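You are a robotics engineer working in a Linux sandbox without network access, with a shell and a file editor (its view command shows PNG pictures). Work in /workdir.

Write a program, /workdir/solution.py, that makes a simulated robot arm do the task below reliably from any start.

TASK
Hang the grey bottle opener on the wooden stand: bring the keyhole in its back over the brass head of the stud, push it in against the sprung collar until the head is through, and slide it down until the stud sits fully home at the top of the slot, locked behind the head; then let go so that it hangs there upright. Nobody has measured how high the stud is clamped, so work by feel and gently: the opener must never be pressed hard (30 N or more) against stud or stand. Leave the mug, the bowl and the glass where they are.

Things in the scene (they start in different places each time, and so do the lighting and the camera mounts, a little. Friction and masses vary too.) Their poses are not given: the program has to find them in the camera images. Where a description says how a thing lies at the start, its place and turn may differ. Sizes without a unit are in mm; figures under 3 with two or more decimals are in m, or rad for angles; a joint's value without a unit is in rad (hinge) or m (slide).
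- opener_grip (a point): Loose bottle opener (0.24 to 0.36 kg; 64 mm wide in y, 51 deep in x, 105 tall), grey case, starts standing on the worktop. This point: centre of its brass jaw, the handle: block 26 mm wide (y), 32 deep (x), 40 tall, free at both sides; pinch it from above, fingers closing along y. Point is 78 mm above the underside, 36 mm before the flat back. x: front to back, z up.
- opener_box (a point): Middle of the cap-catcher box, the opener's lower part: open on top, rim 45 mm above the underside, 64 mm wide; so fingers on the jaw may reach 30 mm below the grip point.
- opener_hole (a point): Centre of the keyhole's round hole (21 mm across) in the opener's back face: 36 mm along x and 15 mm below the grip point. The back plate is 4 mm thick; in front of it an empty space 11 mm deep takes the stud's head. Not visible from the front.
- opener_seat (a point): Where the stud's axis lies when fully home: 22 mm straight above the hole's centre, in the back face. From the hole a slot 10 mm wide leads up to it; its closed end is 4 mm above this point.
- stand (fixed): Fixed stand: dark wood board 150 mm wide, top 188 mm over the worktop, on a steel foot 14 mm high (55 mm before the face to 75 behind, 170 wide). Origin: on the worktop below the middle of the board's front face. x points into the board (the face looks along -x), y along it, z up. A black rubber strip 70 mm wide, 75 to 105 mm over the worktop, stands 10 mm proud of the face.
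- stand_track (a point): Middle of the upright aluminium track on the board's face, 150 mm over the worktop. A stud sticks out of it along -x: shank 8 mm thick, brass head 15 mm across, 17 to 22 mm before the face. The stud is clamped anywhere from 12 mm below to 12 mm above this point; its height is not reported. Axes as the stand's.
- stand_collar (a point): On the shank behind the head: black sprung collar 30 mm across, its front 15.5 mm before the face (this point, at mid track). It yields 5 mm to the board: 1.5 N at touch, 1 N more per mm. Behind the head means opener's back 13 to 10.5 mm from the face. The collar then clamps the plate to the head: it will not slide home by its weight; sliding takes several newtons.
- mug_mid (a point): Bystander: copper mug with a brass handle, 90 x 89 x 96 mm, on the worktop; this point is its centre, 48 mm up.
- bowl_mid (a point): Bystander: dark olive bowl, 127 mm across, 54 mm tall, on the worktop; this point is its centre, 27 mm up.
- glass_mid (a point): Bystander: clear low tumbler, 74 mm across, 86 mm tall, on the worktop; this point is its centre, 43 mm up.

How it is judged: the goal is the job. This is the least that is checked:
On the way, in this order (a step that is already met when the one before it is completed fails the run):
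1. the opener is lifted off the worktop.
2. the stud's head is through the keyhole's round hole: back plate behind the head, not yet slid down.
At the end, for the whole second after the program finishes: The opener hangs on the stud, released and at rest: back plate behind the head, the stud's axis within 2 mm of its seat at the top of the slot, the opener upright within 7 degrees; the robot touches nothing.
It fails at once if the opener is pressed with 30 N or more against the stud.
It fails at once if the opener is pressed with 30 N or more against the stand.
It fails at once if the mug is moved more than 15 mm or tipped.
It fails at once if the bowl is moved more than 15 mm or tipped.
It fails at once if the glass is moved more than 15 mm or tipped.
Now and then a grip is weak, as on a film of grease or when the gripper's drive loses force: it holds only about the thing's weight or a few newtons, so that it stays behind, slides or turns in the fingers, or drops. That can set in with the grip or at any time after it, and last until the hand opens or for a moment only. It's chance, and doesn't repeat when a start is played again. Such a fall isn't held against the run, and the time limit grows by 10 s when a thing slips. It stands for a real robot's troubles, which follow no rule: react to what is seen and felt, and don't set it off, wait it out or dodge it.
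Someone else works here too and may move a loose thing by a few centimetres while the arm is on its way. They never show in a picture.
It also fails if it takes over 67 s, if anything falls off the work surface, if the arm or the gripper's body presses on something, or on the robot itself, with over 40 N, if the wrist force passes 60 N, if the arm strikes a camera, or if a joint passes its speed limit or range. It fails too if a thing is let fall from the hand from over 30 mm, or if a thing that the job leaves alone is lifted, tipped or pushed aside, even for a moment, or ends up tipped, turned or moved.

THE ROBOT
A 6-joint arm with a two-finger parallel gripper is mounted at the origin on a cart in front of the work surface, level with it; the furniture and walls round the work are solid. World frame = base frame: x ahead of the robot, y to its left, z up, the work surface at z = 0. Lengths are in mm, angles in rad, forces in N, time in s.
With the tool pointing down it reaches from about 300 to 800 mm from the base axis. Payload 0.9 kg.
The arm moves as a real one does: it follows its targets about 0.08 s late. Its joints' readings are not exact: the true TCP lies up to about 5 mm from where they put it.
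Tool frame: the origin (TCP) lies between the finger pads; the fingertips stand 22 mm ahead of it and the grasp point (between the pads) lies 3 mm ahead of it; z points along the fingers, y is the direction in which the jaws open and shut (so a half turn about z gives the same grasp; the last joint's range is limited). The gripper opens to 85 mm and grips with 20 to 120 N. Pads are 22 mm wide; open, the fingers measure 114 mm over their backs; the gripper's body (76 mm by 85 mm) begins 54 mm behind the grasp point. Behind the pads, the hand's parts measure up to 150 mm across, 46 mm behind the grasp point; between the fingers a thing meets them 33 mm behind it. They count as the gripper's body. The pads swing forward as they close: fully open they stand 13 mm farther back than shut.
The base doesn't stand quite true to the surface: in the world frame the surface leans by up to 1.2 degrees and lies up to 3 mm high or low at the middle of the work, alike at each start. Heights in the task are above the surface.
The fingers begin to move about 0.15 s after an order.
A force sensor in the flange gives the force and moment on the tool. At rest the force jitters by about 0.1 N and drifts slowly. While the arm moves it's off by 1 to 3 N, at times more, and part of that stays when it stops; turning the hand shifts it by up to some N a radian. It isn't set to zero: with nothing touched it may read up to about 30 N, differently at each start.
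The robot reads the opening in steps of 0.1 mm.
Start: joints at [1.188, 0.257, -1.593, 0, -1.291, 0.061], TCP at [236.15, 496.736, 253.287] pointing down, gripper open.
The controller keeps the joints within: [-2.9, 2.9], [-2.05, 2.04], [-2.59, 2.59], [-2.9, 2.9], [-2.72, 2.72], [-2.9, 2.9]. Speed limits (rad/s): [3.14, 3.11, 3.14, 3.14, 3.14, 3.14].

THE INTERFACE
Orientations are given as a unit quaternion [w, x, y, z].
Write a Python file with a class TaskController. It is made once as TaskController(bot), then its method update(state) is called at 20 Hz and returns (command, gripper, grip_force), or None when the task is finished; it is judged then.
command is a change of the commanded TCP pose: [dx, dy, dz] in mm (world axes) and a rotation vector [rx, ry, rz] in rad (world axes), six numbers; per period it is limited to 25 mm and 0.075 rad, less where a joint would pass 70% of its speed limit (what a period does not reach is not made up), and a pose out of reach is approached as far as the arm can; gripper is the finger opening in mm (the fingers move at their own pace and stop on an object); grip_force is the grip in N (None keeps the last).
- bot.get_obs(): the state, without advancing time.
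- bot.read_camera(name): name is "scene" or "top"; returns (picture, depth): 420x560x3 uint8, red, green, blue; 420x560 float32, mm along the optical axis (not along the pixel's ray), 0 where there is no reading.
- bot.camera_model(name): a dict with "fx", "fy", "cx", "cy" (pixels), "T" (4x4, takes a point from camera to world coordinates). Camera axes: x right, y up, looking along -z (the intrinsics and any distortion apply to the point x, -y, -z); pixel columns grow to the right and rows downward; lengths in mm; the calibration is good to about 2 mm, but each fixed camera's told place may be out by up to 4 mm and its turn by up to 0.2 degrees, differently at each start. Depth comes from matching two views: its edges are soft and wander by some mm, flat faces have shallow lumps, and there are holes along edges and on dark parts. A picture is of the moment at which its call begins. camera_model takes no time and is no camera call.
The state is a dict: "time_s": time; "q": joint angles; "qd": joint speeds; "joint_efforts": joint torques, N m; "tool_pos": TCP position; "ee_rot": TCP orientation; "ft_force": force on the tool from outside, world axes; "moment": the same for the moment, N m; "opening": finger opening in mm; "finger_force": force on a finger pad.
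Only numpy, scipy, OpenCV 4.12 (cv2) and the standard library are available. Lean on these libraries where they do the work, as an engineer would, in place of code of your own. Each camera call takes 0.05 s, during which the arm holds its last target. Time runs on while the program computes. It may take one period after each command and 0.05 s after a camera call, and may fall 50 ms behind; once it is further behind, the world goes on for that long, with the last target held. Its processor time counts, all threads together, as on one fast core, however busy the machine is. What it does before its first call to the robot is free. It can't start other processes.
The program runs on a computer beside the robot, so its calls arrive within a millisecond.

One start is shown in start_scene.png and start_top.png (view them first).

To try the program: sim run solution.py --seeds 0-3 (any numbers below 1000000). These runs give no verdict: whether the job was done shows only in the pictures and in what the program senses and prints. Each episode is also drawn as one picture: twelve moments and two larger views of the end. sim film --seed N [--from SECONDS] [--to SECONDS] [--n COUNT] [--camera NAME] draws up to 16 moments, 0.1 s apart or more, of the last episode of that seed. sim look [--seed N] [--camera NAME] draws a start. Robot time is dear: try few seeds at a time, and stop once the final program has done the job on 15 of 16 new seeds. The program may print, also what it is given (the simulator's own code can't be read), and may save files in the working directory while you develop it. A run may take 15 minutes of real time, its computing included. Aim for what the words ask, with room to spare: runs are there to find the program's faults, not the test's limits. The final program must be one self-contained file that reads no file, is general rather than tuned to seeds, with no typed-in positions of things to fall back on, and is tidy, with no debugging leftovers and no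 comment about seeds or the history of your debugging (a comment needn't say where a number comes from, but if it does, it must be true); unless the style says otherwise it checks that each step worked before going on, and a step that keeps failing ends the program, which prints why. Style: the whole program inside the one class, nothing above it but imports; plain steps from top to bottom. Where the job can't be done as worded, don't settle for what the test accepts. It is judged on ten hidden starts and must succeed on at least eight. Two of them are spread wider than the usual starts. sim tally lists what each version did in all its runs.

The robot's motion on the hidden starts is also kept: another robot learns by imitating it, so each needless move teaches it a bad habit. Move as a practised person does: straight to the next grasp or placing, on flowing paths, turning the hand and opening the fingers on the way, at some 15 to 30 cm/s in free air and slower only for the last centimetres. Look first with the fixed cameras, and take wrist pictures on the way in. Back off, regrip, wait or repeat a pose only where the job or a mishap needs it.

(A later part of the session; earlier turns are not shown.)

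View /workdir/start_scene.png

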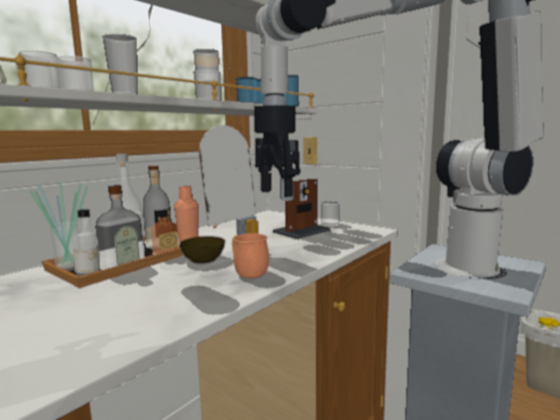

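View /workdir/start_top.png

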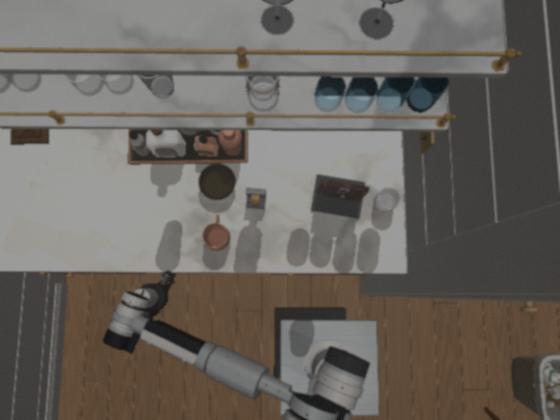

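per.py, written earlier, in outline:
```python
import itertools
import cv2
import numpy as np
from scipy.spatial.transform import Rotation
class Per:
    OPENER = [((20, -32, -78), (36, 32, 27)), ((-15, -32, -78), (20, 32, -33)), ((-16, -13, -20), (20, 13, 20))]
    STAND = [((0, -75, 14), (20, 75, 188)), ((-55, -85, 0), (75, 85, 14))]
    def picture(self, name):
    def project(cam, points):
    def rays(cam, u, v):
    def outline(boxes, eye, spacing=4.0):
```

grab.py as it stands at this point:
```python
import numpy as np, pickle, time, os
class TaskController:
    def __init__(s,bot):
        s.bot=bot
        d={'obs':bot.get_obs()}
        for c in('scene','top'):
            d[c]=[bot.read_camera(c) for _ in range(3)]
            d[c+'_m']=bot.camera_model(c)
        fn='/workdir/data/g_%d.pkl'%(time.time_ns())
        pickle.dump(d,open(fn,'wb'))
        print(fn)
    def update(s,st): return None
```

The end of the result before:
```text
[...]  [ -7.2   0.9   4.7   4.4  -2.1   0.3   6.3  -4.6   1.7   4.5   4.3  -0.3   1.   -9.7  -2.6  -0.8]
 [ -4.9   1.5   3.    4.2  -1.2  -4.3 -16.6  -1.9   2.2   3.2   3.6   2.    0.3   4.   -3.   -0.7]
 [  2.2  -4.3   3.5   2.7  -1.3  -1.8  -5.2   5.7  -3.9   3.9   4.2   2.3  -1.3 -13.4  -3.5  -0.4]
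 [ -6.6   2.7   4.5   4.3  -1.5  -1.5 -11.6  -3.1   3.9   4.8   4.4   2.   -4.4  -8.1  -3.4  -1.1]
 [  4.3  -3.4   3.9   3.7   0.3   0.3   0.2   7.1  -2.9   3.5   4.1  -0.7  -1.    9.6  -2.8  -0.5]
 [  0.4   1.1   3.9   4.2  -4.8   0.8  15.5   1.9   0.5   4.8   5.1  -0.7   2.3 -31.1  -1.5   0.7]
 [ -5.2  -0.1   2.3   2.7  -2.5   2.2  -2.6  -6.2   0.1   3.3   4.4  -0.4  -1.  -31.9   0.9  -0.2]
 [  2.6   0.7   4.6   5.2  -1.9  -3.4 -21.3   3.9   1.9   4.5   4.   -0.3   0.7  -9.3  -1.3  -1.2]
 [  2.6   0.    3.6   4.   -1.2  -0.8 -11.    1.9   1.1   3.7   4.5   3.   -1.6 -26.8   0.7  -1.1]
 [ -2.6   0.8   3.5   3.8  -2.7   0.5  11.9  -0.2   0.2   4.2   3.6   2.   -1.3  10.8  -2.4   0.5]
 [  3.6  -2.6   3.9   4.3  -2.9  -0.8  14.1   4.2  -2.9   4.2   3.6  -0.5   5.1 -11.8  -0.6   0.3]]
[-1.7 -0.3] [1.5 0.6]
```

```bash
cd /workdir; cat > exp1.py <<'E'
import itertools,pickle,time
import cv2
import numpy as np
from scipy.spatial.transform import Rotation
from scipy.interpolate import BSpline
exec(open('/workdir/per.py').read())
class TaskController(Per):
    OPENER = [((18, -32, -78), (36, 32, 27)), ((-15, -32, -78), (18, 32, -33)), ((-15, -13, -20), (17, 13, 20))]
    STAND = [((0, -75, 14), (18, 75, 188)), ((-55, -85, 0), (75, 85, 14))]
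    def __init__(s,bot):
        s.bot=bot; s.cameras={c:bot.camera_model(c) for c in('top','scene')}
        s.st=bot.get_obs(); s.pos=s.st['tool_pos'].copy(); s.rot=Rotation.from_quat(s.st['ee_rot'],scalar_first=True)
        s.open=85; s.log=[]; s.pics=[]; s.tag=''; s.g=s.run(); s.v=0; s.info={}
    def update(s,st):
        s.st=st; s.log.append((s.tag,st,s.pos.copy()))
        try: p,r=next(s.g)
        except StopIteration:
            fn='/workdir/data/g_%d.pkl'%(time.time_ns()); pickle.dump((s.log,s.pics,s.cameras,s.info),open(fn,'wb')); print(fn); return None
        c=np.r_[p-s.pos,(r*s.rot.inv()).as_rotvec()]; s.pos=p;s.rot=r
        return c,s.open,80
    def pic(s,c):
        o=s.bot.get_obs(); im,d=s.bot.read_camera(c); s.pics.append((s.tag,c,im,d,o))
        return ((im/255.)**2.2*255).astype('f4'),d,s.cameras[c],im
    def wait(s,t):
        for _ in range(round(t/.05)): yield s.pos,s.rot
    def go(s,pts,rot=None,v=250,stop=None):
        pts=np.vstack([s.pos,*pts]);k=min(2,len(pts)-1)
        c=BSpline(np.r_[[0]*k,np.linspace(0,1,len(pts)-k+1),[1]*k],pts,k)(np.linspace(0,1,200))
        L=np.r_[0,np.cumsum(np.linalg.norm(np.diff(c,axis=0),axis=1))];r0=s.rot;rv=((rot or r0)*r0.inv()).as_rotvec();x=0;u=0
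        while x<L[-1]:
            u=min(v,u+600*.05,np.sqrt(2*400*(L[-1]-x))+3);x=min(L[-1],x+u*.05);f=min(1,x/L[-1]/.85)
            yield np.array([np.interp(x,L,c[:,i]) for i in range(3)]),Rotation.from_rotvec(rv*f)*r0
            if stop and stop(): return
    def run(s):
        n=np.array([-np.radians(1),-np.radians(.3),1]);n/=np.linalg.norm(n)
        def upright(yaw):
            x=np.array([np.cos(yaw),np.sin(yaw),0]);y=np.cross(n,x);y/=np.linalg.norm(y);return np.c_[np.cross(y,n),y,n]
        hand=lambda R:Rotation.from_matrix(R@np.diag([1,-1,-1]))
        s.tag='start';top=s.pic('top');sc=s.pic('scene');eye=top[2]['T'][:3,3]
        v,u=np.mgrid[:420,:560].astype(float);P=eye+s.rays(top[2],u,v)*top[1][...,None];H=(P-[500,100,0])@n
        ok=(top[1]>0)&(P[...,0]>280)&(P[...,0]<680)&(P[...,1]>-220)
        hsv=cv2.cvtColor(top[3],cv2.COLOR_RGB2HSV)
        m=ok&(H>70)&(H<125)&(hsv[...,0]>=15)&(hsv[...,0]<=35)&(hsv[...,1]>80)&(hsv[...,2]>70)
        k,l,st,ce=cv2.connectedComponentsWithStats(m.astype('u1'));i=1+st[1:,4].argmax()
        r=s.rays(top[2],*ce[i]);J=eye+r*(98-(eye-[500,100,0])@n)/(r@n)
        m=ok&(H>80)&(H<125)&(np.linalg.norm(P[...,:2]-J[:2],axis=2)<50)
        v=P[m].mean(0)-J;R=upright(np.arctan2(v[1],v[0]))
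        O,RO,q=s.fit(top[:3],s.OPENER,J-20*n,R,[[*R[:,0]*5,0,0,0],[*R[:,1]*5,0,0,0],[0,0,0,*n*.3]])
        m=ok&(H>165)&(H<210)
        k,l,st,ce=cv2.connectedComponentsWithStats(m.astype('u1'));i=1+st[1:,4].argmax()
        Q=P[l==i];c=Q.mean(0);ax=np.linalg.svd(Q[:,:2]-c[:2],full_matrices=False)[2][1];ax*=np.sign(ax@c[:2]);R=upright(np.arctan2(ax[1],ax[0]))
        S,RS,q2=s.fit(top[:3],s.STAND,c-n*((c-[500,100,0])@n)-8*R[:,0],R,[[*R[:,0]*12,0,0,0],[*R[:,1]*12,0,0,0],[0,0,0,*n*.1]])
        s.info.update(O=O,RO=RO,S=S,RS=RS);print(O,S)
        G=O+n*6-2*RO[:,0]
        s.tag='approach';yield from s.go([G+n*130,G+n*60],hand(RO));yield from s.wait(.3)
        s.tag='hover';s.pic('top');sc=s.pic('scene')
        h=np.cross(S-sc[2]['T'][:3,3],n);h/=np.linalg.norm(h)
        S2,_,_=s.fit(sc[:3],s.STAND,S,RS,[[*h*14,0,0,0],[*n*10,0,0,0]])
        zs=np.arange(132,168.,.5);px=s.project(sc[2],S2+np.c_[zs*0-19.5,zs*0,zs]@RS.T)
        f=sc[3].astype('f4');Y=cv2.GaussianBlur(f[...,1]-f[...,2],(0,0),1)
        z=zs[cv2.remap(Y,px[None].astype('f4'),None,cv2.INTER_CUBIC).argmax()];print('stud',z,S2-S);s.info['z']=z
        s.tag='down';yield from s.go([G],v=100);yield from s.wait(.2);s.pic('top');s.pic('scene')
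        s.tag='close';s.open=0;yield from s.wait(1.3);s.pic('top');s.pic('scene')
        at=lambda gap:S+RS@[-gap-38,0,z+21]
        s.tag='carry';yield from s.go([G+n*110,at(110)+n*15,at(50)],hand(RS));yield from s.wait(.4)
        s.tag='pre';s.pic('top');s.pic('scene');yield from s.go([at(32)],v=50);yield from s.wait(.5);s.pic('top');s.pic('scene')
        F0=s.st['ft_force'];fx=lambda:-(s.st['ft_force']-F0)@RS[:,0]
        s.tag='push';yield from s.go([at(5)],v=6,stop=lambda:fx()>7);s.tag='held';yield from s.wait(.6);s.pic('top');s.pic('scene')
        s.tag='back';yield from s.go([at(32)],v=10);yield from s.wait(.4)
        s.tag='side';yield from s.go([at(32)+RS[:,1]*9],v=20);yield from s.wait(.3)
        F0=s.st['ft_force']
        s.tag='push2';yield from s.go([at(15)+RS[:,1]*9],v=6,stop=lambda:fx()>5);s.tag='held2';yield from s.wait(.6)
E
cat > run.sh <<'E'
#!/bin/bash
sim run $1 --seeds $2 > log.txt; python3 - <<'P'
import re,os
t=open('log.txt').read(); print(t)
for b in re.split(r'(?m)^(?=seed \d+:)',t):
    m=re.search(r'seed (\d+):.*?(/workdir/data/g_\d+.pkl)',b,re.S)
    if m: os.rename(m[2],f'data/e{m[1]}.pkl')
P
E
chmod +x run.sh; ./run.sh exp1.py 0-2; ls pics
```

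```text
seed 0: ran (20.9 s)
  peaks (forces smoothed over 0.04 s; joint_speed as a share of its limit): {'wrist_N': 9.38, 'joint_speed': 0.19}
  printed:
    [532.40486983 265.64881524  79.44585505] [ 5.43350716e+02 -1.29132625e+02 -4.43122887e-01]
    stud 153.0 [-6.99545947 -4.83862507 -4.06474563]
    /workdir/data/g_1799224636903737914.pkl
seed 1: ran (16.25 s)
  peaks (forces smoothed over 0.04 s; joint_speed as a share of its limit): {'wrist_N': 8.92, 'joint_speed': 0.2}
  printed:
    [403.67694141 155.67557598  76.62331033] [ 5.59966792e+02 -3.12938388e+01  3.59165036e-01]
    stud 132.0 [ 0.51065304  0.36007517 -2.40626991]
    /workdir/data/g_1799224635283676895.pkl
seed 2: ran (13.1 s)
  peaks (forces smoothed over 0.04 s; joint_speed as a share of its limit): {'wrist_N': 31.18, 'joint_speed': 0.19}; upsets: ['opener was moved 19 mm at 1.9 s']
  printed:
    [465.2337531  128.1462539   77.55353618] [ 5.37863910e+02 -8.92728449e+01 -3.30180398e-01]
    stud 143.0 [-1.82643289 -1.35197153 -6.95677103]
    /workdir/data/g_1799224634382271420.pkl
seed 0 drawn, picture: /workdir/pics/film_23_0.png
seed 1 drawn, picture: /workdir/pics/film_23_1.png
seed 2 drawn, picture: /workdir/pics/film_23_2.png
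3 run

film_23_0.png
film_23_1.png
film_23_2.png
```

View /workdir/pics/film_23_0.png

```bash
cd /workdir; cat > v1.py <<'E'
import pickle,cv2,numpy as np,sys
from per import Per
np.set_printoptions(precision=2,suppress=True,linewidth=170)
rows=[]
for s in (0,1,2):
    log,pics,cams,info=pickle.load(open(f'data/e{s}.pkl','rb'))
    for cam in('top','scene'):
        r=[]
        for tag,c,im,d,o in pics[2:]:
            if c!=cam: continue
            u,v=Per.project(cams[c],o['tool_pos']-[0,0,20]).astype(int)
            r.append(cv2.resize(im[v-40:v+40,u-40:u+40,::-1],(320,320),interpolation=cv2.INTER_CUBIC))
        rows.append(np.hstack(r))
cv2.imwrite('a.png',np.vstack(rows))
log,pics,cams,info=pickle.load(open(f'data/e0.pkl','rb'));R=info['RS'];F0=log[0][1]['ft_force'];M0=log[0][1]['moment']
for i,(tag,st,p) in enumerate(log):
    if i%2==0: print(tag,round(st['time_s'],2),(st['tool_pos']-info['S'])@R,(st['tool_pos']-p)@R,(st['ft_force']-F0)@R,(st['moment']-M0)@R*1000,st['opening'],round(st['finger_force'],1))
E
python3 v1.py
```

View /workdir/a.png

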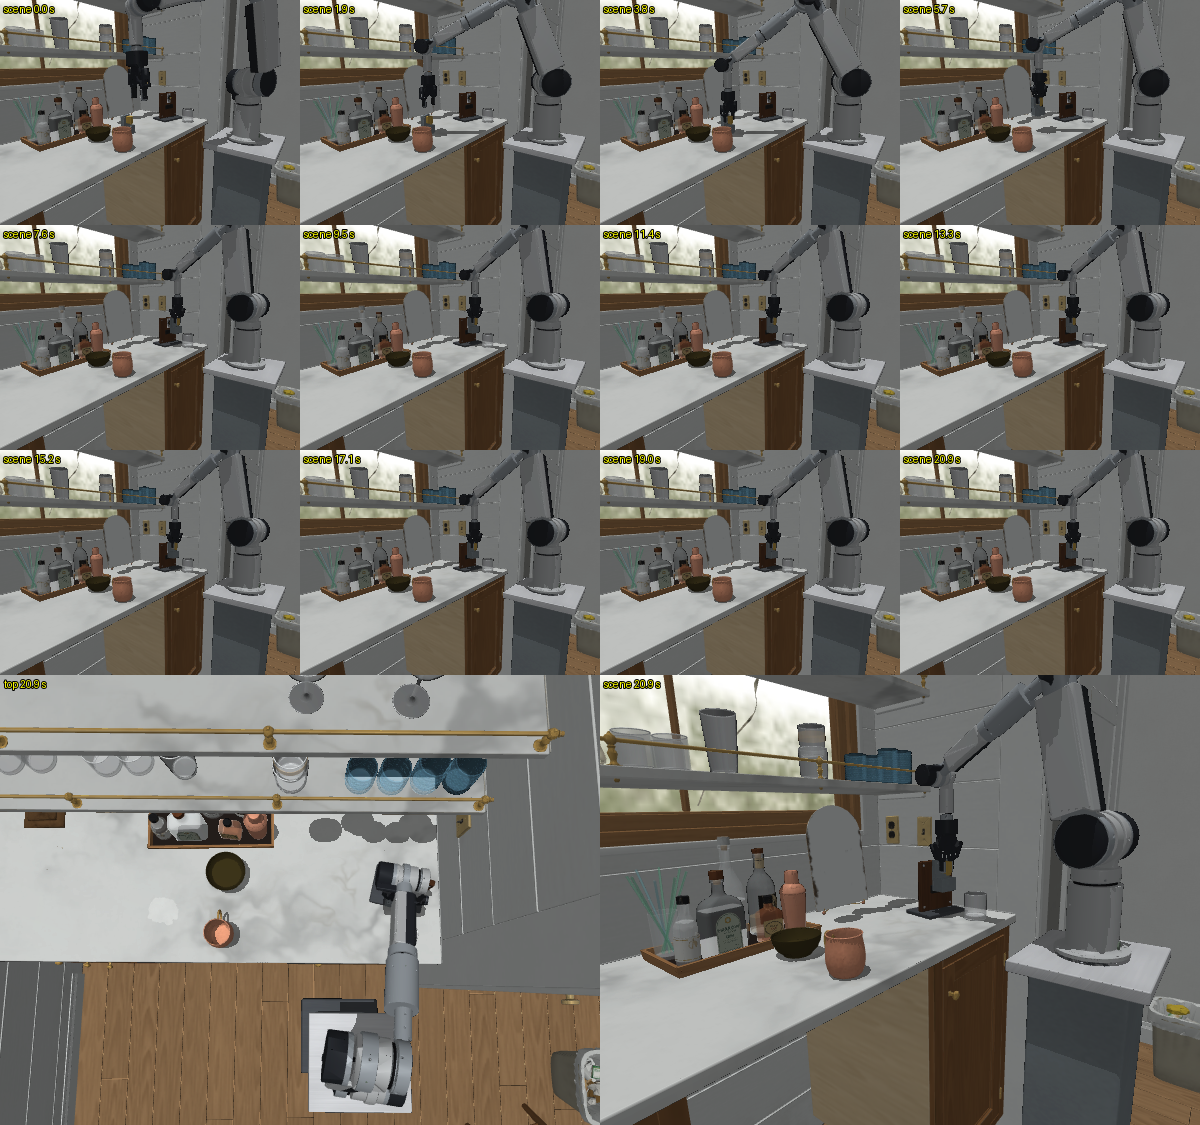

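```text
 0.0 [-432.95  545.3   255.24] [0. 0. 0.] [0. 0. 0.] [0. 0. 0.] 85.41 0.0
approach 0.2 [-432.73  545.25  255.24] [-3.81  1.9   0.49] [-1.18  0.18 -0.38] [ 4.61 34.42 12.09] 85.41 0.0
approach 0.3 [-427.93  544.03  255.18] [-8.39  5.24  1.62] [-1.36  0.24  0.57] [ 1.28 54.56 -4.85] 84.972 0.0
approach 0.4 [-416.8   538.69  253.7 ] [-12.01   7.06   2.05] [-1.01  0.27  0.54] [ 6.26 18.74 -8.79] 84.972 0.0
approach 0.5 [-400.2   530.24  251.56] [-15.49   8.35   2.65] [0.09 0.21 0.29] [-9.75  8.25 16.34] 84.972 0.0
approach 0.6 [-379.17  520.07  248.91] [-16.76   9.01   3.22] [ 0.22 -0.37  0.14] [-31.7    6.74 -13.87] 84.972 0.0
approach 0.7 [-356.64  509.12  245.72] [-16.51   8.88   3.47] [ 0.74 -0.3  -0.08] [-48.68 -25.14   8.12] 84.972 0.0
approach 0.8 [-334.12  498.23  242.26] [-16.23   8.79   3.7 ] [ 1.49  0.02 -0.54] [-65.47 -21.63 -11.48] 84.972 0.0
approach 0.9 [-311.79  487.43  239.3 ] [-16.11   8.77   4.71] [ 2.29 -0.77 -0.37] [-82.26 -28.36   5.17] 84.972 0.0
approach 1.0 [-289.44  476.82  237.3 ] [-15.91   8.91   7.  ] [ 3.   -0.29 -0.5 ] [-107.5   -18.83   24.13] 84.972 0.0
approach 1.1 [-267.23  466.12  233.57] [-15.79   8.94   7.96] [ 3.74 -0.46 -0.16] [-146.54  -23.52   -1.14] 84.972 0.0
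approach 1.2 [-245.66  454.49  227.72] [-16.23   8.     7.27] [ 4.89  0.24 -0.38] [-142.41  -40.89   -4.3 ] 84.972 0.0
approach 1.3 [-224.52  442.63  221.  ] [-16.97   6.76   6.3 ] [ 3.48 -1.58 -0.34] [-161.42  -22.01   24.64] 84.972 0.0
approach 1.4 [-202.69  432.04  215.06] [-16.87   6.72   6.85] [ 4.73 -0.05 -0.34] [-157.89  -16.16   21.14] 84.972 0.0
approach 1.5 [-181.03  421.63  208.43] [-16.65   6.71   7.73] [ 5.4  -0.63  0.04] [-180.23  -12.94   31.36] 84.972 0.0
approach 1.6 [-159.67  411.32  200.66] [-16.28   6.6    8.92] [ 5.82 -1.12  0.14] [-187.39  -24.74   38.38] 84.972 0.0
approach 1.7 [-138.97  401.33  191.33] [-14.46   5.77  10.06] [ 6.45 -2.74  0.1 ] [-236.12  -25.63   12.67] 84.972 0.0
approach 1.8 [-121.14  392.49  180.52] [-10.69   3.75  10.35] [ 6.42 -2.99 -0.12] [-268.42  -51.74    8.02] 84.972 0.0
approach 1.9 [-107.98  386.5   168.79] [-6.23  1.99  9.84] [ 7.49 -3.16  0.12] [-261.53  -72.52   32.44] 84.972 0.0
approach 2.0 [-100.64  383.33  157.01] [-2.39  0.52  7.65] [ 6.61 -3.2  -0.5 ] [-246.62  -31.28   63.07] 84.972 0.0
approach 2.1 [-97.2  383.41 149.04] [0.55 0.85 5.04] [ 6.47 -2.96 -0.3 ] [-244.02  -23.85   37.76] 84.972 0.0
approach 2.2 [-96.66 383.87 145.86] [1.08 1.3  1.86] [ 6.18 -2.62 -0.21] [-218.06  -14.14   28.23] 84.972 0.0
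approach 2.3 [-96.95 383.6  145.41] [0.8  1.04 1.41] [ 5.88 -2.35  0.15] [-233.08   -9.48   32.87] 84.972 0.0
approach 2.4 [-97.16 383.27 145.09] [0.59 0.71 1.09] [ 6.23 -2.51 -0.28] [-230.99   -7.11   47.56] 84.972 0.0
down 2.6 [-97.27 383.16 144.32] [0.48 0.6  4.82] [ 6.55 -2.8   0.49] [-222.71  -28.56   41.95] 84.972 0.0
down 2.7 [-97.01 383.45 139.09] [0.73 0.88 9.09] [ 6.4  -2.34  0.04] [-244.19  -20.     28.26] 84.972 0.0
down 2.8 [-97.5  383.09 128.42] [0.25 0.53 8.42] [ 7.14 -2.85 -0.53] [-233.41  -15.07   41.08] 84.972 0.0
down 2.9 [-97.86 382.82 117.4 ] [-0.12  0.26  7.4 ] [ 7.12 -2.99  0.22] [-219.48  -43.51   25.14] 84.972 0.0
down 3.0 [-97.84 382.82 107.26] [-0.1   0.25  7.26] [ 6.6  -3.78  0.18] [-248.21  -34.61   44.67] 84.972 0.0
down 3.1 [-97.79 382.89  97.4 ] [-0.04  0.33  7.24] [ 6.84 -2.04  0.35] [-243.41  -42.86   43.53] 84.972 0.0
down 3.2 [-97.97 382.79  88.26] [-0.22  0.23  4.15] [ 6.23 -3.09 -0.35] [-207.77  -22.79   41.66] 84.972 0.0
down 3.3 [-98.3  382.54  83.62] [-0.56 -0.02 -0.38] [ 6.31 -2.74 -0.67] [-222.56  -12.54   34.72] 84.972 0.0
down 3.4 [-98.16 382.66  83.53] [-0.42  0.1  -0.47] [ 6.29 -2.75  0.32] [-226.24   -1.46   30.3 ] 84.972 0.0
close 3.6 [-98.16 382.66  83.52] [-0.41  0.1  -0.48] [ 5.9  -2.69  0.1 ] [-215.83   -7.38   49.  ] 84.972 0.0
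close 3.7 [-98.17 382.66  83.52] [-0.42  0.1  -0.48] [ 5.99 -2.66  0.06] [-223.2   -21.06   51.95] 84.972 0.0
close 3.8 [-98.16 382.65  83.52] [-0.42  0.09 -0.48] [ 6.07 -2.73 -0.06] [-230.43  -16.53   55.68] 72.708 0.0
close 3.9 [-98.16 382.66  83.52] [-0.42  0.1  -0.48] [ 6.18 -2.96 -0.07] [-221.72  -17.01   52.41] 58.546 0.0
close 4.0 [-98.16 382.66  83.52] [-0.41  0.1  -0.48] [ 5.85 -2.66 -0.06] [-235.32  -13.06   45.61] 43.507999999999996 0.0
close 4.1 [-97.99 382.55  83.57] [-0.25 -0.02 -0.43] [ 7.23 -2.83  0.93] [-297.37 -167.3    41.51] 27.740000000000002 0.5
close 4.2 [-97.72 382.64  83.82] [ 0.02  0.08 -0.18] [ 6.46 -2.27 -2.56] [-198.59   18.99   56.9 ] 25.112 80.4
close 4.3 [-97.71 382.61  83.81] [ 0.03  0.04 -0.19] [ 6.46 -2.37 -2.3 ] [-209.     44.91   13.09] 25.112 80.4
close 4.4 [-97.71 382.61  83.82] [ 0.03  0.05 -0.18] [ 6.27 -2.37 -2.27] [-195.85   79.38   26.14] 25.112 80.4
close 4.5 [-97.7  382.61  83.81] [ 0.04  0.05 -0.19] [ 6.6  -2.34 -2.42] [-201.     41.2    67.37] 25.112 80.4
close 4.6 [-97.64 382.63  84.04] [0.11 0.07 0.04] [ 6.62 -2.39 -3.13] [-262.65   24.93   40.99] 25.112 80.4
close 4.7 [-97.58 382.67  84.24] [0.16 0.11 0.24] [ 6.18 -2.49 -3.03] [-248.55   27.62   45.74] 25.112 80.4
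close 4.8 [-97.57 382.69  84.33] [0.18 0.13 0.33] [ 6.41 -2.54 -3.29] [-260.38   42.57   32.48] 25.112 80.4
carry 5.0 [-97.55 382.7   84.41] [ 0.2   0.15 -1.09] [ 6.17 -2.76 -3.44] [-256.26   42.5    35.11] 25.112 80.4
carry 5.1 [-97.78 382.46  86.58] [ 0.01  0.23 -6.41] [ 6.09 -2.6  -4.51] [-211.49    8.19   57.91] 25.112 80.4
carry 5.2 [-98.94 380.87  94.95] [ -0.91   0.53 -11.4 ] [ 6.57 -3.26 -5.29] [-271.75   38.14   44.35] 25.112 80.4
carry 5.3 [-98.72 378.62 110.69] [  0.11   4.31 -14.14] [ 7.64 -2.15 -4.75] [-177.49    2.72   44.16] 25.112 80.3
carry 5.4 [-98.18 372.45 131.97] [  2.4   11.47 -13.23] [ 6.13 -1.48 -4.46] [-157.71    4.94   45.44] 25.112 80.3
carry 5.5 [-98.75 358.82 153.14] [ 4.31 16.67 -8.21] [ 6.46 -3.05 -2.58] [-205.45    5.18   37.28] 25.112 80.3
carry 5.6 [-101.28  338.93  168.68] [ 4.65 18.71 -4.24] [ 6.9  -2.6  -2.03] [-206.65   47.88   56.4 ] 25.112 80.2
carry 5.7 [-104.19  316.24  179.39] [ 4.82 19.5  -1.49] [ 7.6  -3.53 -2.29] [-258.87   34.3    51.98] 25.112 80.2
carry 5.8 [-107.29  292.3   186.57] [ 4.91 19.78  0.43] [ 7.75 -3.76 -2.55] [-287.42   70.75   55.16] 25.112 80.2
carry 5.9 [-110.47  267.79  191.21] [ 4.96 19.84  1.82] [ 7.58 -5.46 -1.85] [-310.87   65.35   80.25] 25.112 80.2
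carry 6.0 [-113.87  242.91  193.97] [ 4.81 19.69  2.9 ] [ 8.79 -3.22 -2.51] [-281.15   35.68   58.39] 25.112 80.1
carry 6.1 [-117.72  217.69  195.29] [ 4.21 19.25  3.74] [ 8.02 -3.59 -2.26] [-297.52   58.     60.65] 25.112 80.1
carry 6.2 [-121.26  192.68  195.47] [ 3.79 19.04  4.23] [ 7.99 -4.65 -2.7 ] [-302.84   59.4    70.38] 25.112 80.1
carry 6.3 [-124.24  167.83  195.08] [ 3.38 19.05  4.35] [ 7.11 -6.06 -2.99] [-302.22   87.12   70.29] 25.112 80.1
carry 6.4 [-126.6   142.91  194.55] [ 2.84 19.06  4.5 ] [ 7.71 -5.2  -3.65] [-310.39   90.56   75.08] 25.112 80.1
carry 6.5 [-128.12  117.93  193.84] [ 2.15 19.05  4.73] [ 6.98 -6.05 -3.59] [-336.76  110.67   68.35] 25.112 80.1
carry 6.6 [-128.56   92.92  192.88] [ 1.14 18.99  5.06] [ 7.95 -6.53 -3.32] [-342.28  111.35   83.13] 25.112 80.1
carry 6.7 [-127.41   67.94  191.59] [-0.45 18.78  5.59] [ 9.57 -5.67 -2.36] [-320.3    99.38   97.62] 25.112 80.1
carry 6.8 [-124.12   43.45  190.71] [-2.97 16.23  7.17] [ 8.25 -6.81 -2.81] [-390.63   89.07   74.  ] 25.112 80.1
carry 6.9 [-119.55   22.38  187.63] [-7.41 11.07  7.08] [ 7.29 -7.47 -1.36] [-420.93  160.17   72.78] 25.112 80.1
carry 7.0 [-109.84    7.98  184.56] [-8.58  5.18  7.12] [ 7.93 -7.11 -2.79] [-454.98  131.24   93.63] 25.112 80.1
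carry 7.1 [-98.68   1.32 180.42] [-6.49  1.07  5.36] [ 8.7  -6.5  -2.51] [-400.9    53.49   86.26] 25.112 80.1
carry 7.2 [-90.74   0.15 176.31] [-2.74  0.15  2.31] [ 8.96 -6.   -3.5 ] [-348.84    0.77   72.31] 25.112 80.1
carry 7.3 [-88.25   0.34 174.45] [-0.25  0.34  0.45] [ 8.87 -6.59 -3.59] [-340.17   43.51   91.87] 25.112 80.1
carry 7.4 [-88.24   0.34 174.42] [-0.24  0.34  0.42] [ 8.65 -6.71 -2.96] [-346.16   69.03   57.22] 25.112 80.1
carry 7.5 [-88.12   0.35 174.42] [-0.12  0.35  0.42] [ 8.82 -6.64 -3.04] [-348.99   47.08   69.72] 25.112 80.1
carry 7.6 [-88.09   0.35 174.41] [-0.09  0.35  0.41] [ 8.69 -6.42 -3.08] [-332.33   59.7    69.51] 25.112 80.1
pre 7.8 [-87.08   0.41 174.97] [-3.08  0.41  0.97] [ 7.76 -6.02 -3.28] [-365.42  162.33   73.14] 25.112 80.1
pre 7.9 [-81.82   0.67 175.85] [-2.82  0.67  1.85] [ 8.2  -5.71 -2.68] [-344.33   73.24   89.66] 25.112 80.1
pre 8.0 [-76.26   0.85 175.22] [-2.26  0.85  1.22] [ 8.12 -6.26 -2.91] [-326.37   57.48   66.13] 25.112 80.1
pre 8.1 [-71.85   0.68 174.62] [-1.85  0.68  0.62] [ 8.68 -5.79 -2.9 ] [-317.44   76.41   95.97] 25.112 80.1
pre 8.2 [-69.39   0.47 174.17] [0.61 0.47 0.17] [ 8.73 -6.46 -3.15] [-348.35   24.26   89.59] 25.112 80.1
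pre 8.3 [-69.64   0.36 174.1 ] [0.36 0.36 0.1 ] [ 8.28 -6.48 -2.98] [-366.69   81.85   80.71] 25.112 80.1
pre 8.4 [-69.71   0.32 174.1 ] [0.29 0.32 0.1 ] [ 8.1  -6.72 -2.82] [-326.93   71.48   73.31] 25.112 80.1
pre 8.5 [-69.75   0.3  174.1 ] [0.25 0.3  0.1 ] [ 8.35 -6.35 -2.84] [-351.59   75.24   61.8 ] 25.112 80.1
pre 8.6 [-69.79   0.28 174.1 ] [0.21 0.28 0.1 ] [ 8.18 -6.53 -2.76] [-350.95   94.69   73.46] 25.112 80.1
push 8.8 [-69.84   0.25 174.1 ] [-0.44  0.25  0.1 ] [ 8.3  -6.53 -2.84] [-347.78   90.28   69.68] 25.112 80.1
push 8.9 [-69.7    0.24 174.3 ] [-0.9   0.24  0.3 ] [ 7.95 -6.63 -3.34] [-337.21  101.65   67.52] 25.112 80.1
push 9.0 [-68.69   0.26 175.14] [-0.49  0.26  1.14] [ 8.15 -6.8  -2.83] [-376.02   86.12   74.35] 25.112 80.1
push 9.1 [-67.81   0.29 175.64] [-0.21  0.29  1.64] [ 7.96 -6.52 -3.21] [-350.85  112.45   70.44] 25.112 80.1
push 9.2 [-67.27   0.27 175.28] [-0.27  0.27  1.28] [ 8.35 -6.65 -3.13] [-358.91  107.35   82.31] 25.112 80.1
push 9.3 [-66.74   0.26 174.88] [-0.34  0.26  0.88] [ 8.38 -6.5  -2.94] [-336.55   87.7    69.42] 25.112 80.1
push 9.4 [-66.16   0.26 174.7 ] [-0.36  0.26  0.7 ] [ 8.43 -6.35 -3.14] [-346.5   103.34   87.74] 25.112 80.1
push 9.5 [-65.56   0.26 174.61] [-0.36  0.26  0.61] [ 8.29 -6.41 -3.51] [-366.45   74.35   79.76] 25.112 80.1
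push 9.6 [-64.96   0.26 174.57] [-0.36  0.26  0.57] [ 8.46 -6.63 -2.93] [-350.34   87.03  102.51] 25.112 80.1
push 9.7 [-64.36   0.27 174.55] [-0.36  0.27  0.55] [ 8.35 -6.85 -3.14] [-367.54   90.96   79.73] 25.112 80.1
push 9.8 [-63.76   0.26 174.54] [-0.36  0.26  0.54] [ 8.38 -6.54 -3.19] [-350.69   89.87   94.88] 25.112 80.1
push 9.9 [-63.17   0.35 174.53] [-0.37  0.35  0.53] [ 8.11 -6.45 -2.95] [-344.9    70.45   66.35] 25.112 80.1
push 10.0 [-62.57   0.36 174.52] [-0.37  0.36  0.52] [ 8.3  -6.81 -3.  ] [-341.51   75.46   76.28] 25.112 80.1
push 10.1 [-61.97   0.36 174.52] [-0.37  0.36  0.52] [ 8.28 -6.35 -2.7 ] [-343.09   82.44   69.93] 25.112 80.1
push 10.2 [-61.37   0.36 174.52] [-0.37  0.36  0.52] [ 8.27 -6.38 -3.16] [-359.65   70.63   75.18] 25.112 80.1
push 10.3 [-60.77   0.36 174.51] [-0.37  0.36  0.51] [ 8.59 -6.62 -2.92] [-348.84   75.29   74.65] 25.112 80.1
push 10.4 [-60.17   0.35 174.51] [-0.37  0.35  0.51] [ 8.19 -6.2  -3.01] [-339.18   75.92   71.72] 25.112 80.1
push 10.5 [-59.57   0.36 174.52] [-0.37  0.36  0.52] [ 8.28 -6.01 -2.96] [-352.89   95.67   77.22] 25.112 80.1
push 10.6 [-59.3    0.35 174.43] [-0.7   0.35  0.43] [ 7.16 -6.09 -2.52] [-358.32  345.35   61.52] 25.112 80.1
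push 10.7 [-59.1    0.32 174.27] [-1.1   0.32  0.27] [ 5.69 -6.1  -2.31] [-347.56  618.15   69.44] 25.112 80.2
push 10.8 [-58.88   0.31 174.14] [-1.48  0.31  0.14] [ 3.27 -6.24 -1.95] [-333.56  959.03   27.4 ] 25.112 80.3
push 10.9 [-58.6    0.28 174.01] [-1.8   0.28  0.01] [ 3.06 -6.63 -3.2 ] [-550.48  809.48   17.83] 25.112 80.4
push 11.0 [-57.11  -0.04 174.59] [-0.91 -0.04  0.59] [ 7.93 -9.97 -3.97] [-1070.67   200.92   -83.87] 25.112 80.3
push 11.1 [-56.39  -0.09 174.64] [-0.79 -0.09  0.64] [  7.36 -11.12  -3.4 ] [-1188.5    267.77  -100.19] 25.112 80.4
push 11.2 [-55.82  -0.09 174.56] [-0.82 -0.09  0.56] [  6.85 -11.59  -3.51] [-1364.24   311.93  -126.98] 25.112 80.4
push 11.3 [-55.2   -0.09 174.51] [-0.8  -0.09  0.51] [  6.65 -12.15  -3.32] [-1395.98   325.01  -113.83] 25.112 80.4
push 11.4 [-54.52  -0.09 174.49] [-0.72 -0.09  0.49] [  6.69 -12.26  -3.19] [-1447.36   332.61  -135.44] 25.112 80.4
push 11.5 [-53.85  -0.08 174.48] [-0.65 -0.08  0.48] [  6.73 -12.09  -3.82] [-1471.72   338.5   -132.32] 25.112 80.4
push 11.6 [-53.17  -0.06 174.48] [-0.57 -0.06  0.48] [  6.74 -12.12  -3.18] [-1476.16   349.32  -157.02] 25.112 80.4
push 11.7 [-52.62  -0.03 174.4 ] [-0.62 -0.03  0.4 ] [  5.24 -12.18  -2.59] [-1445.92   616.85  -112.18] 25.112 80.4
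push 11.8 [-52.09  -0.   174.27] [-0.69 -0.    0.27] [  5.17 -11.7   -2.48] [-1416.13   707.89  -113.48] 25.112 80.4
push 11.9 [-51.51   0.03 174.18] [-0.71  0.03  0.18] [  5.   -11.27  -2.88] [-1296.49   807.74   -68.39] 25.112 80.3
push 12.0 [-50.89   0.08 174.1 ] [-0.69  0.08  0.1 ] [ 4.47 -9.99 -2.97] [-1029.38   852.94   -48.92] 25.112 80.3
push 12.1 [-50.18   0.15 174.1 ] [-0.58  0.15  0.1 ] [ 4.12 -7.45 -3.51] [-500.27  900.15   60.26] 25.112 80.2
push 12.2 [-49.73   0.17 174.13] [-0.73  0.17  0.13] [ 3.8  -7.42 -3.45] [-554.04  958.24   34.27] 25.112 80.3
push 12.3 [-49.22   0.2  174.15] [-0.82  0.2   0.15] [ 2.61 -7.24 -3.73] [-564.04 1059.55   38.04] 25.112 80.3
push 12.4 [-48.73   0.21 174.15] [-0.93  0.21  0.15] [ 2.02 -7.49 -2.98] [-590.35 1153.32   21.48] 25.112 80.3
push 12.5 [-48.25   0.23 174.15] [-1.05  0.23  0.15] [ 2.44 -7.49 -2.51] [-617.89 1182.16   -2.67] 25.112 80.3
push 12.6 [-47.86   0.26 174.14] [-1.26  0.26  0.14] [ 1.23 -7.01 -1.78] [-546.05 1400.72   14.6 ] 25.112 80.3
held 12.7 [-47.8    0.27 174.09] [-1.5   0.27  0.09] [-0.69 -6.38 -0.9 ] [-422.47 1664.41   10.3 ] 25.112 80.4
held 12.8 [-47.8    0.28 174.  ] [-1.5   0.28  0.  ] [-0.9  -5.93 -0.62] [-357.79 1699.78   -1.81] 25.112 80.4
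held 12.9 [-47.8    0.27 174.01] [-1.5   0.27  0.01] [-0.83 -5.86 -0.58] [-371.56 1694.72   29.18] 25.112 80.4
held 13.0 [-47.79   0.27 174.  ] [-1.49  0.27  0.  ] [-0.77 -6.08 -0.84] [-363.85 1686.79   35.96] 25.112 80.4
held 13.1 [-47.79   0.28 174.01] [-1.49  0.28  0.01] [-0.82 -6.07 -0.99] [-367.43 1679.26   19.11] 25.112 80.4
held 13.2 [-47.8    0.28 174.  ] [-1.5   0.28 -0.  ] [-0.75 -5.98 -0.63] [-352.05 1695.2    26.38] 25.112 80.4
back 13.4 [-47.8    0.28 174.  ] [-1.    0.28  0.  ] [-0.93 -6.11 -0.71] [-402.65 1699.74   34.86] 25.112 80.4
back 13.5 [-47.8    0.28 174.  ] [ 0.    0.28 -0.  ] [-0.77 -6.1  -0.76] [-381.52 1704.12   41.02] 25.112 80.4
back 13.6 [-47.78   0.28 174.01] [1.02 0.28 0.01] [-0.98 -6.21 -0.66] [-397.34 1680.17   29.21] 25.112 80.4
back 13.7 [-48.26   0.26 173.7 ] [ 1.54  0.26 -0.3 ] [ 2.63 -6.08 -1.71] [-333.75 1114.13   51.17] 25.112 80.4
back 13.8 [-49.26   0.23 173.62] [ 1.54  0.23 -0.38] [ 3.31 -5.62 -1.87] [-191.43  967.7    62.9 ] 25.112 80.3
back 13.9 [-50.03   0.19 173.6 ] [ 1.77  0.19 -0.4 ] [ 3.78 -5.05 -2.57] [-141.47  849.9   100.96] 25.112 80.2
back 14.0 [-50.67   0.14 173.71] [ 2.13  0.14 -0.29] [ 7.26 -5.81 -4.37] [-302.06  315.64  102.28] 25.112 80.1
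back 14.1 [-51.08   0.12 174.42] [2.72 0.12 0.42] [10.57 -6.08 -4.65] [-321.84 -286.96  139.03] 25.112 79.8
back 14.2 [-52.77  -0.04 174.59] [ 2.03 -0.04  0.59] [  7.82 -11.3   -3.6 ] [-1301.21   241.69   -72.05] 25.112 80.3
back 14.3 [-53.92  -0.08 174.89] [ 1.88 -0.08  0.89] [  9.7  -11.93  -3.42] [-1469.1   -144.63  -121.47] 25.112 80.3
back 14.4 [-54.93  -0.13 175.1 ] [ 1.87 -0.13  1.1 ] [ 10.19 -12.    -3.23] [-1368.14  -151.04  -107.99] 25.112 80.3
back 14.5 [-56.08  -0.16 175.1 ] [ 1.72 -0.16  1.1 ] [ 9.49 -9.89 -2.73] [-1081.41   -91.86   -40.24] 25.112 80.3
back 14.6 [-57.53  -0.19 174.89] [ 1.27 -0.19  0.89] [ 9.11 -8.07 -3.15] [-704.08    7.15   19.24] 25.112 80.2
back 14.7 [-58.93  -0.23 174.66] [ 0.87 -0.23  0.66] [ 8.84 -6.65 -3.39] [-419.35   53.15   64.39] 25.112 80.2
back 14.8 [-60.    -0.28 174.58] [ 0.8  -0.28  0.58] [ 8.75 -6.44 -3.21] [-354.64   66.43   72.47] 25.112 80.2
back 14.9 [-61.03  -0.33 174.56] [ 0.77 -0.33  0.56] [ 8.7  -6.61 -3.18] [-329.97   50.65   48.53] 25.112 80.2
back 15.0 [-62.04  -0.37 174.56] [ 0.76 -0.37  0.56] [ 8.46 -6.41 -3.39] [-358.82   64.29   59.86] 25.112 80.2
back 15.1 [-63.04  -0.19 174.55] [ 0.76 -0.19  0.55] [ 8.57 -6.04 -2.78] [-345.25   90.54   84.3 ] 25.112 80.2
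back 15.2 [-64.04   0.03 174.54] [0.76 0.03 0.54] [ 8.56 -6.78 -2.82] [-347.89   67.28   64.68] 25.112 80.2
back 15.3 [-65.03   0.17 174.54] [0.77 0.17 0.54] [ 8.91 -6.63 -3.21] [-359.66   35.85   70.86] 25.112 80.2
back 15.4 [-66.03   0.23 174.54] [0.77 0.23 0.54] [ 8.6  -6.56 -3.31] [-340.44   64.56   71.72] 25.112 80.2
back 15.5 [-67.04   0.27 174.53] [0.76 0.27 0.53] [ 8.66 -6.7  -3.16] [-349.96   81.4    99.1 ] 25.112 80.2
back 15.6 [-68.05   0.27 174.53] [0.75 0.27 0.53] [ 9.04 -6.88 -3.08] [-345.82   90.52   76.66] 25.112 80.2
back 15.7 [-69.04   0.28 174.53] [0.76 0.28 0.53] [ 9.03 -5.96 -2.98] [-346.36   45.39   59.39] 25.112 80.2
back 15.8 [-69.88   0.28 174.56] [0.12 0.28 0.56] [ 8.6  -5.98 -3.49] [-339.34   66.48   60.24] 25.112 80.2
back 15.9 [-69.95   0.28 174.61] [0.05 0.28 0.61] [ 8.65 -6.16 -3.43] [-339.23   87.2    72.28] 25.112 80.2
back 16.0 [-69.94   0.29 174.62] [0.06 0.29 0.62] [ 8.71 -6.03 -3.31] [-327.62   87.79   88.77] 25.112 80.2
back 16.1 [-69.94   0.29 174.61] [0.06 0.29 0.61] [ 8.83 -5.91 -3.13] [-327.31   72.79   85.06] 25.112 80.2
side 16.2 [-69.95   0.32 174.61] [ 0.05 -0.68  0.61] [ 8.58 -6.52 -3.42] [-367.28   91.82   91.99] 25.112 80.2
side 16.3 [-69.92   1.66 174.6 ] [ 0.08 -1.34  0.6 ] [ 8.69 -6.82 -3.38] [-351.76   85.09   82.14] 25.112 80.2
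side 16.4 [-69.89   3.86 174.58] [ 0.11 -1.14  0.58] [ 8.07 -6.96 -3.3 ] [-350.67   67.32   93.3 ] 25.112 80.2
side 16.5 [-69.87   6.   174.57] [ 0.13 -1.    0.57] [ 8.85 -6.16 -3.45] [-349.28   86.16   83.77] 25.112 80.2
side 16.6 [-69.88   8.03 174.54] [ 0.12 -0.97  0.54] [ 8.43 -6.46 -2.99] [-339.16   84.65   73.11] 25.112 80.2
side 16.7 [-69.88   9.53 174.53] [0.12 0.53 0.53] [ 8.09 -6.15 -3.3 ] [-322.63   94.88   78.48] 25.112 80.2
side 16.8 [-69.87   9.62 174.54] [0.13 0.62 0.54] [ 8.38 -6.42 -3.19] [-355.37   74.86   80.1 ] 25.112 80.2
side 16.9 [-69.88   9.62 174.53] [0.12 0.62 0.53] [ 8.36 -6.23 -3.36] [-340.     76.27   72.57] 25.112 80.2
push2 17.0 [-69.87   9.63 174.53] [-0.47  0.63  0.53] [ 8.29 -6.46 -3.28] [-341.59  101.02   69.51] 25.112 80.2
push2 17.1 [-69.88   9.63 174.53] [-1.08  0.63  0.53] [ 8.37 -6.21 -3.38] [-340.16   75.36   88.59] 25.112 80.2
push2 17.2 [-69.87   9.63 174.53] [-1.67  0.63  0.53] [ 8.4  -6.57 -3.28] [-342.49   75.64   85.5 ] 25.112 80.2
push2 17.3 [-69.24   9.67 174.87] [-1.64  0.67  0.87] [ 8.09 -6.54 -3.32] [-340.14   96.09   74.75] 25.112 80.2
push2 17.4 [-67.87   9.76 175.03] [-0.87  0.76  1.03] [ 8.21 -6.89 -3.19] [-364.54   68.37   82.61] 25.112 80.2
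push2 17.5 [-66.88   9.82 174.75] [-0.48  0.82  0.75] [ 8.19 -7.18 -3.48] [-379.89  104.59   82.29] 25.112 80.2
push2 17.6 [-66.03   9.88 174.56] [-0.23  0.88  0.56] [ 8.01 -6.76 -4.13] [-373.87   95.65  107.24] 25.112 80.2
push2 17.7 [-65.22   9.94 174.51] [-0.02  0.94  0.51] [ 7.86 -6.38 -3.5 ] [-341.66  102.03   76.5 ] 25.112 80.2
push2 17.8 [-64.72   9.97 174.5 ] [-0.12  0.97  0.5 ] [ 7.83 -5.87 -3.1 ] [-336.14  106.74   84.02] 25.112 80.2
push2 17.9 [-64.21  10.   174.49] [-0.21  1.    0.49] [ 8.06 -5.9  -3.43] [-343.08   76.31   87.5 ] 25.112 80.2
push2 18.0 [-63.66   9.9  174.5 ] [-0.26  0.9   0.5 ] [ 8.28 -5.96 -2.85] [-337.19   83.75   84.35] 25.112 80.2
push2 18.1 [-63.1    9.67 174.5 ] [-0.3   0.67  0.5 ] [ 8.48 -6.32 -2.97] [-347.21   78.63   93.53] 25.112 80.2
push2 18.2 [-62.52   9.52 174.5 ] [-0.32  0.52  0.5 ] [ 8.22 -6.45 -3.51] [-361.58   97.18   89.7 ] 25.112 80.2
push2 18.3 [-61.94   9.42 174.51] [-0.34  0.42  0.51] [ 8.93 -6.51 -3.16] [-343.4    70.72   66.  ] 25.112 80.2
push2 18.4 [-61.35   9.38 174.51] [-0.35  0.38  0.51] [ 8.59 -6.58 -3.19] [-364.4    78.63   80.1 ] 25.112 80.2
push2 18.5 [-60.76   9.37 174.5 ] [-0.36  0.37  0.5 ] [ 8.35 -6.76 -2.8 ] [-359.56   83.31   70.14] 25.112 80.2
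push2 18.6 [-60.17   9.36 174.5 ] [-0.37  0.36  0.5 ] [ 8.11 -6.44 -2.8 ] [-352.51   91.39   90.18] 25.112 80.2
push2 18.7 [-59.55   9.25 174.52] [-0.35  0.25  0.52] [ 8.4  -6.38 -3.28] [-352.69   73.02   79.74] 25.112 80.2
push2 18.8 [-59.34   9.23 174.43] [-0.74  0.23  0.43] [ 6.36 -6.15 -3.2 ] [-338.63  398.94   50.88] 25.112 80.2
push2 18.9 [-59.3    9.2  174.21] [-1.3   0.2   0.21] [ 4.76 -6.36 -2.67] [-336.52  739.73   35.85] 25.112 80.3
push2 19.0 [-59.23   9.18 174.02] [-1.83  0.18  0.02] [ 2.13 -6.75 -1.95] [-346.66 1192.83  -11.56] 25.112 80.4
held2 19.1 [-59.21   9.14 173.82] [-1.81  0.14 -0.18] [ 1.93 -6.26 -1.79] [-332.35 1296.6    -7.6 ] 25.112 80.4
held2 19.2 [-59.2    9.14 173.78] [-1.8   0.14 -0.22] [ 2.03 -6.32 -1.84] [-331.19 1285.02  -20.04] 25.112 80.4
held2 19.3 [-59.2    9.14 173.79] [-1.8   0.14 -0.21] [ 1.7  -6.25 -1.83] [-340.6  1295.7   -17.88] 25.112 80.4
held2 19.4 [-59.21   9.14 173.79] [-1.81  0.14 -0.21] [ 1.74 -6.46 -1.85] [-332.65 1287.87  -15.44] 25.112 80.4
held2 19.5 [-59.2    9.13 173.79] [-1.8   0.13 -0.21] [ 1.73 -6.23 -1.84] [-309.46 1267.32  -14.02] 25.112 80.4
held2 19.6 [-59.21   9.13 173.79] [-1.81  0.13 -0.21] [ 1.96 -6.14 -1.79] [-337.6  1283.13  -17.36] 25.112 80.4
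```

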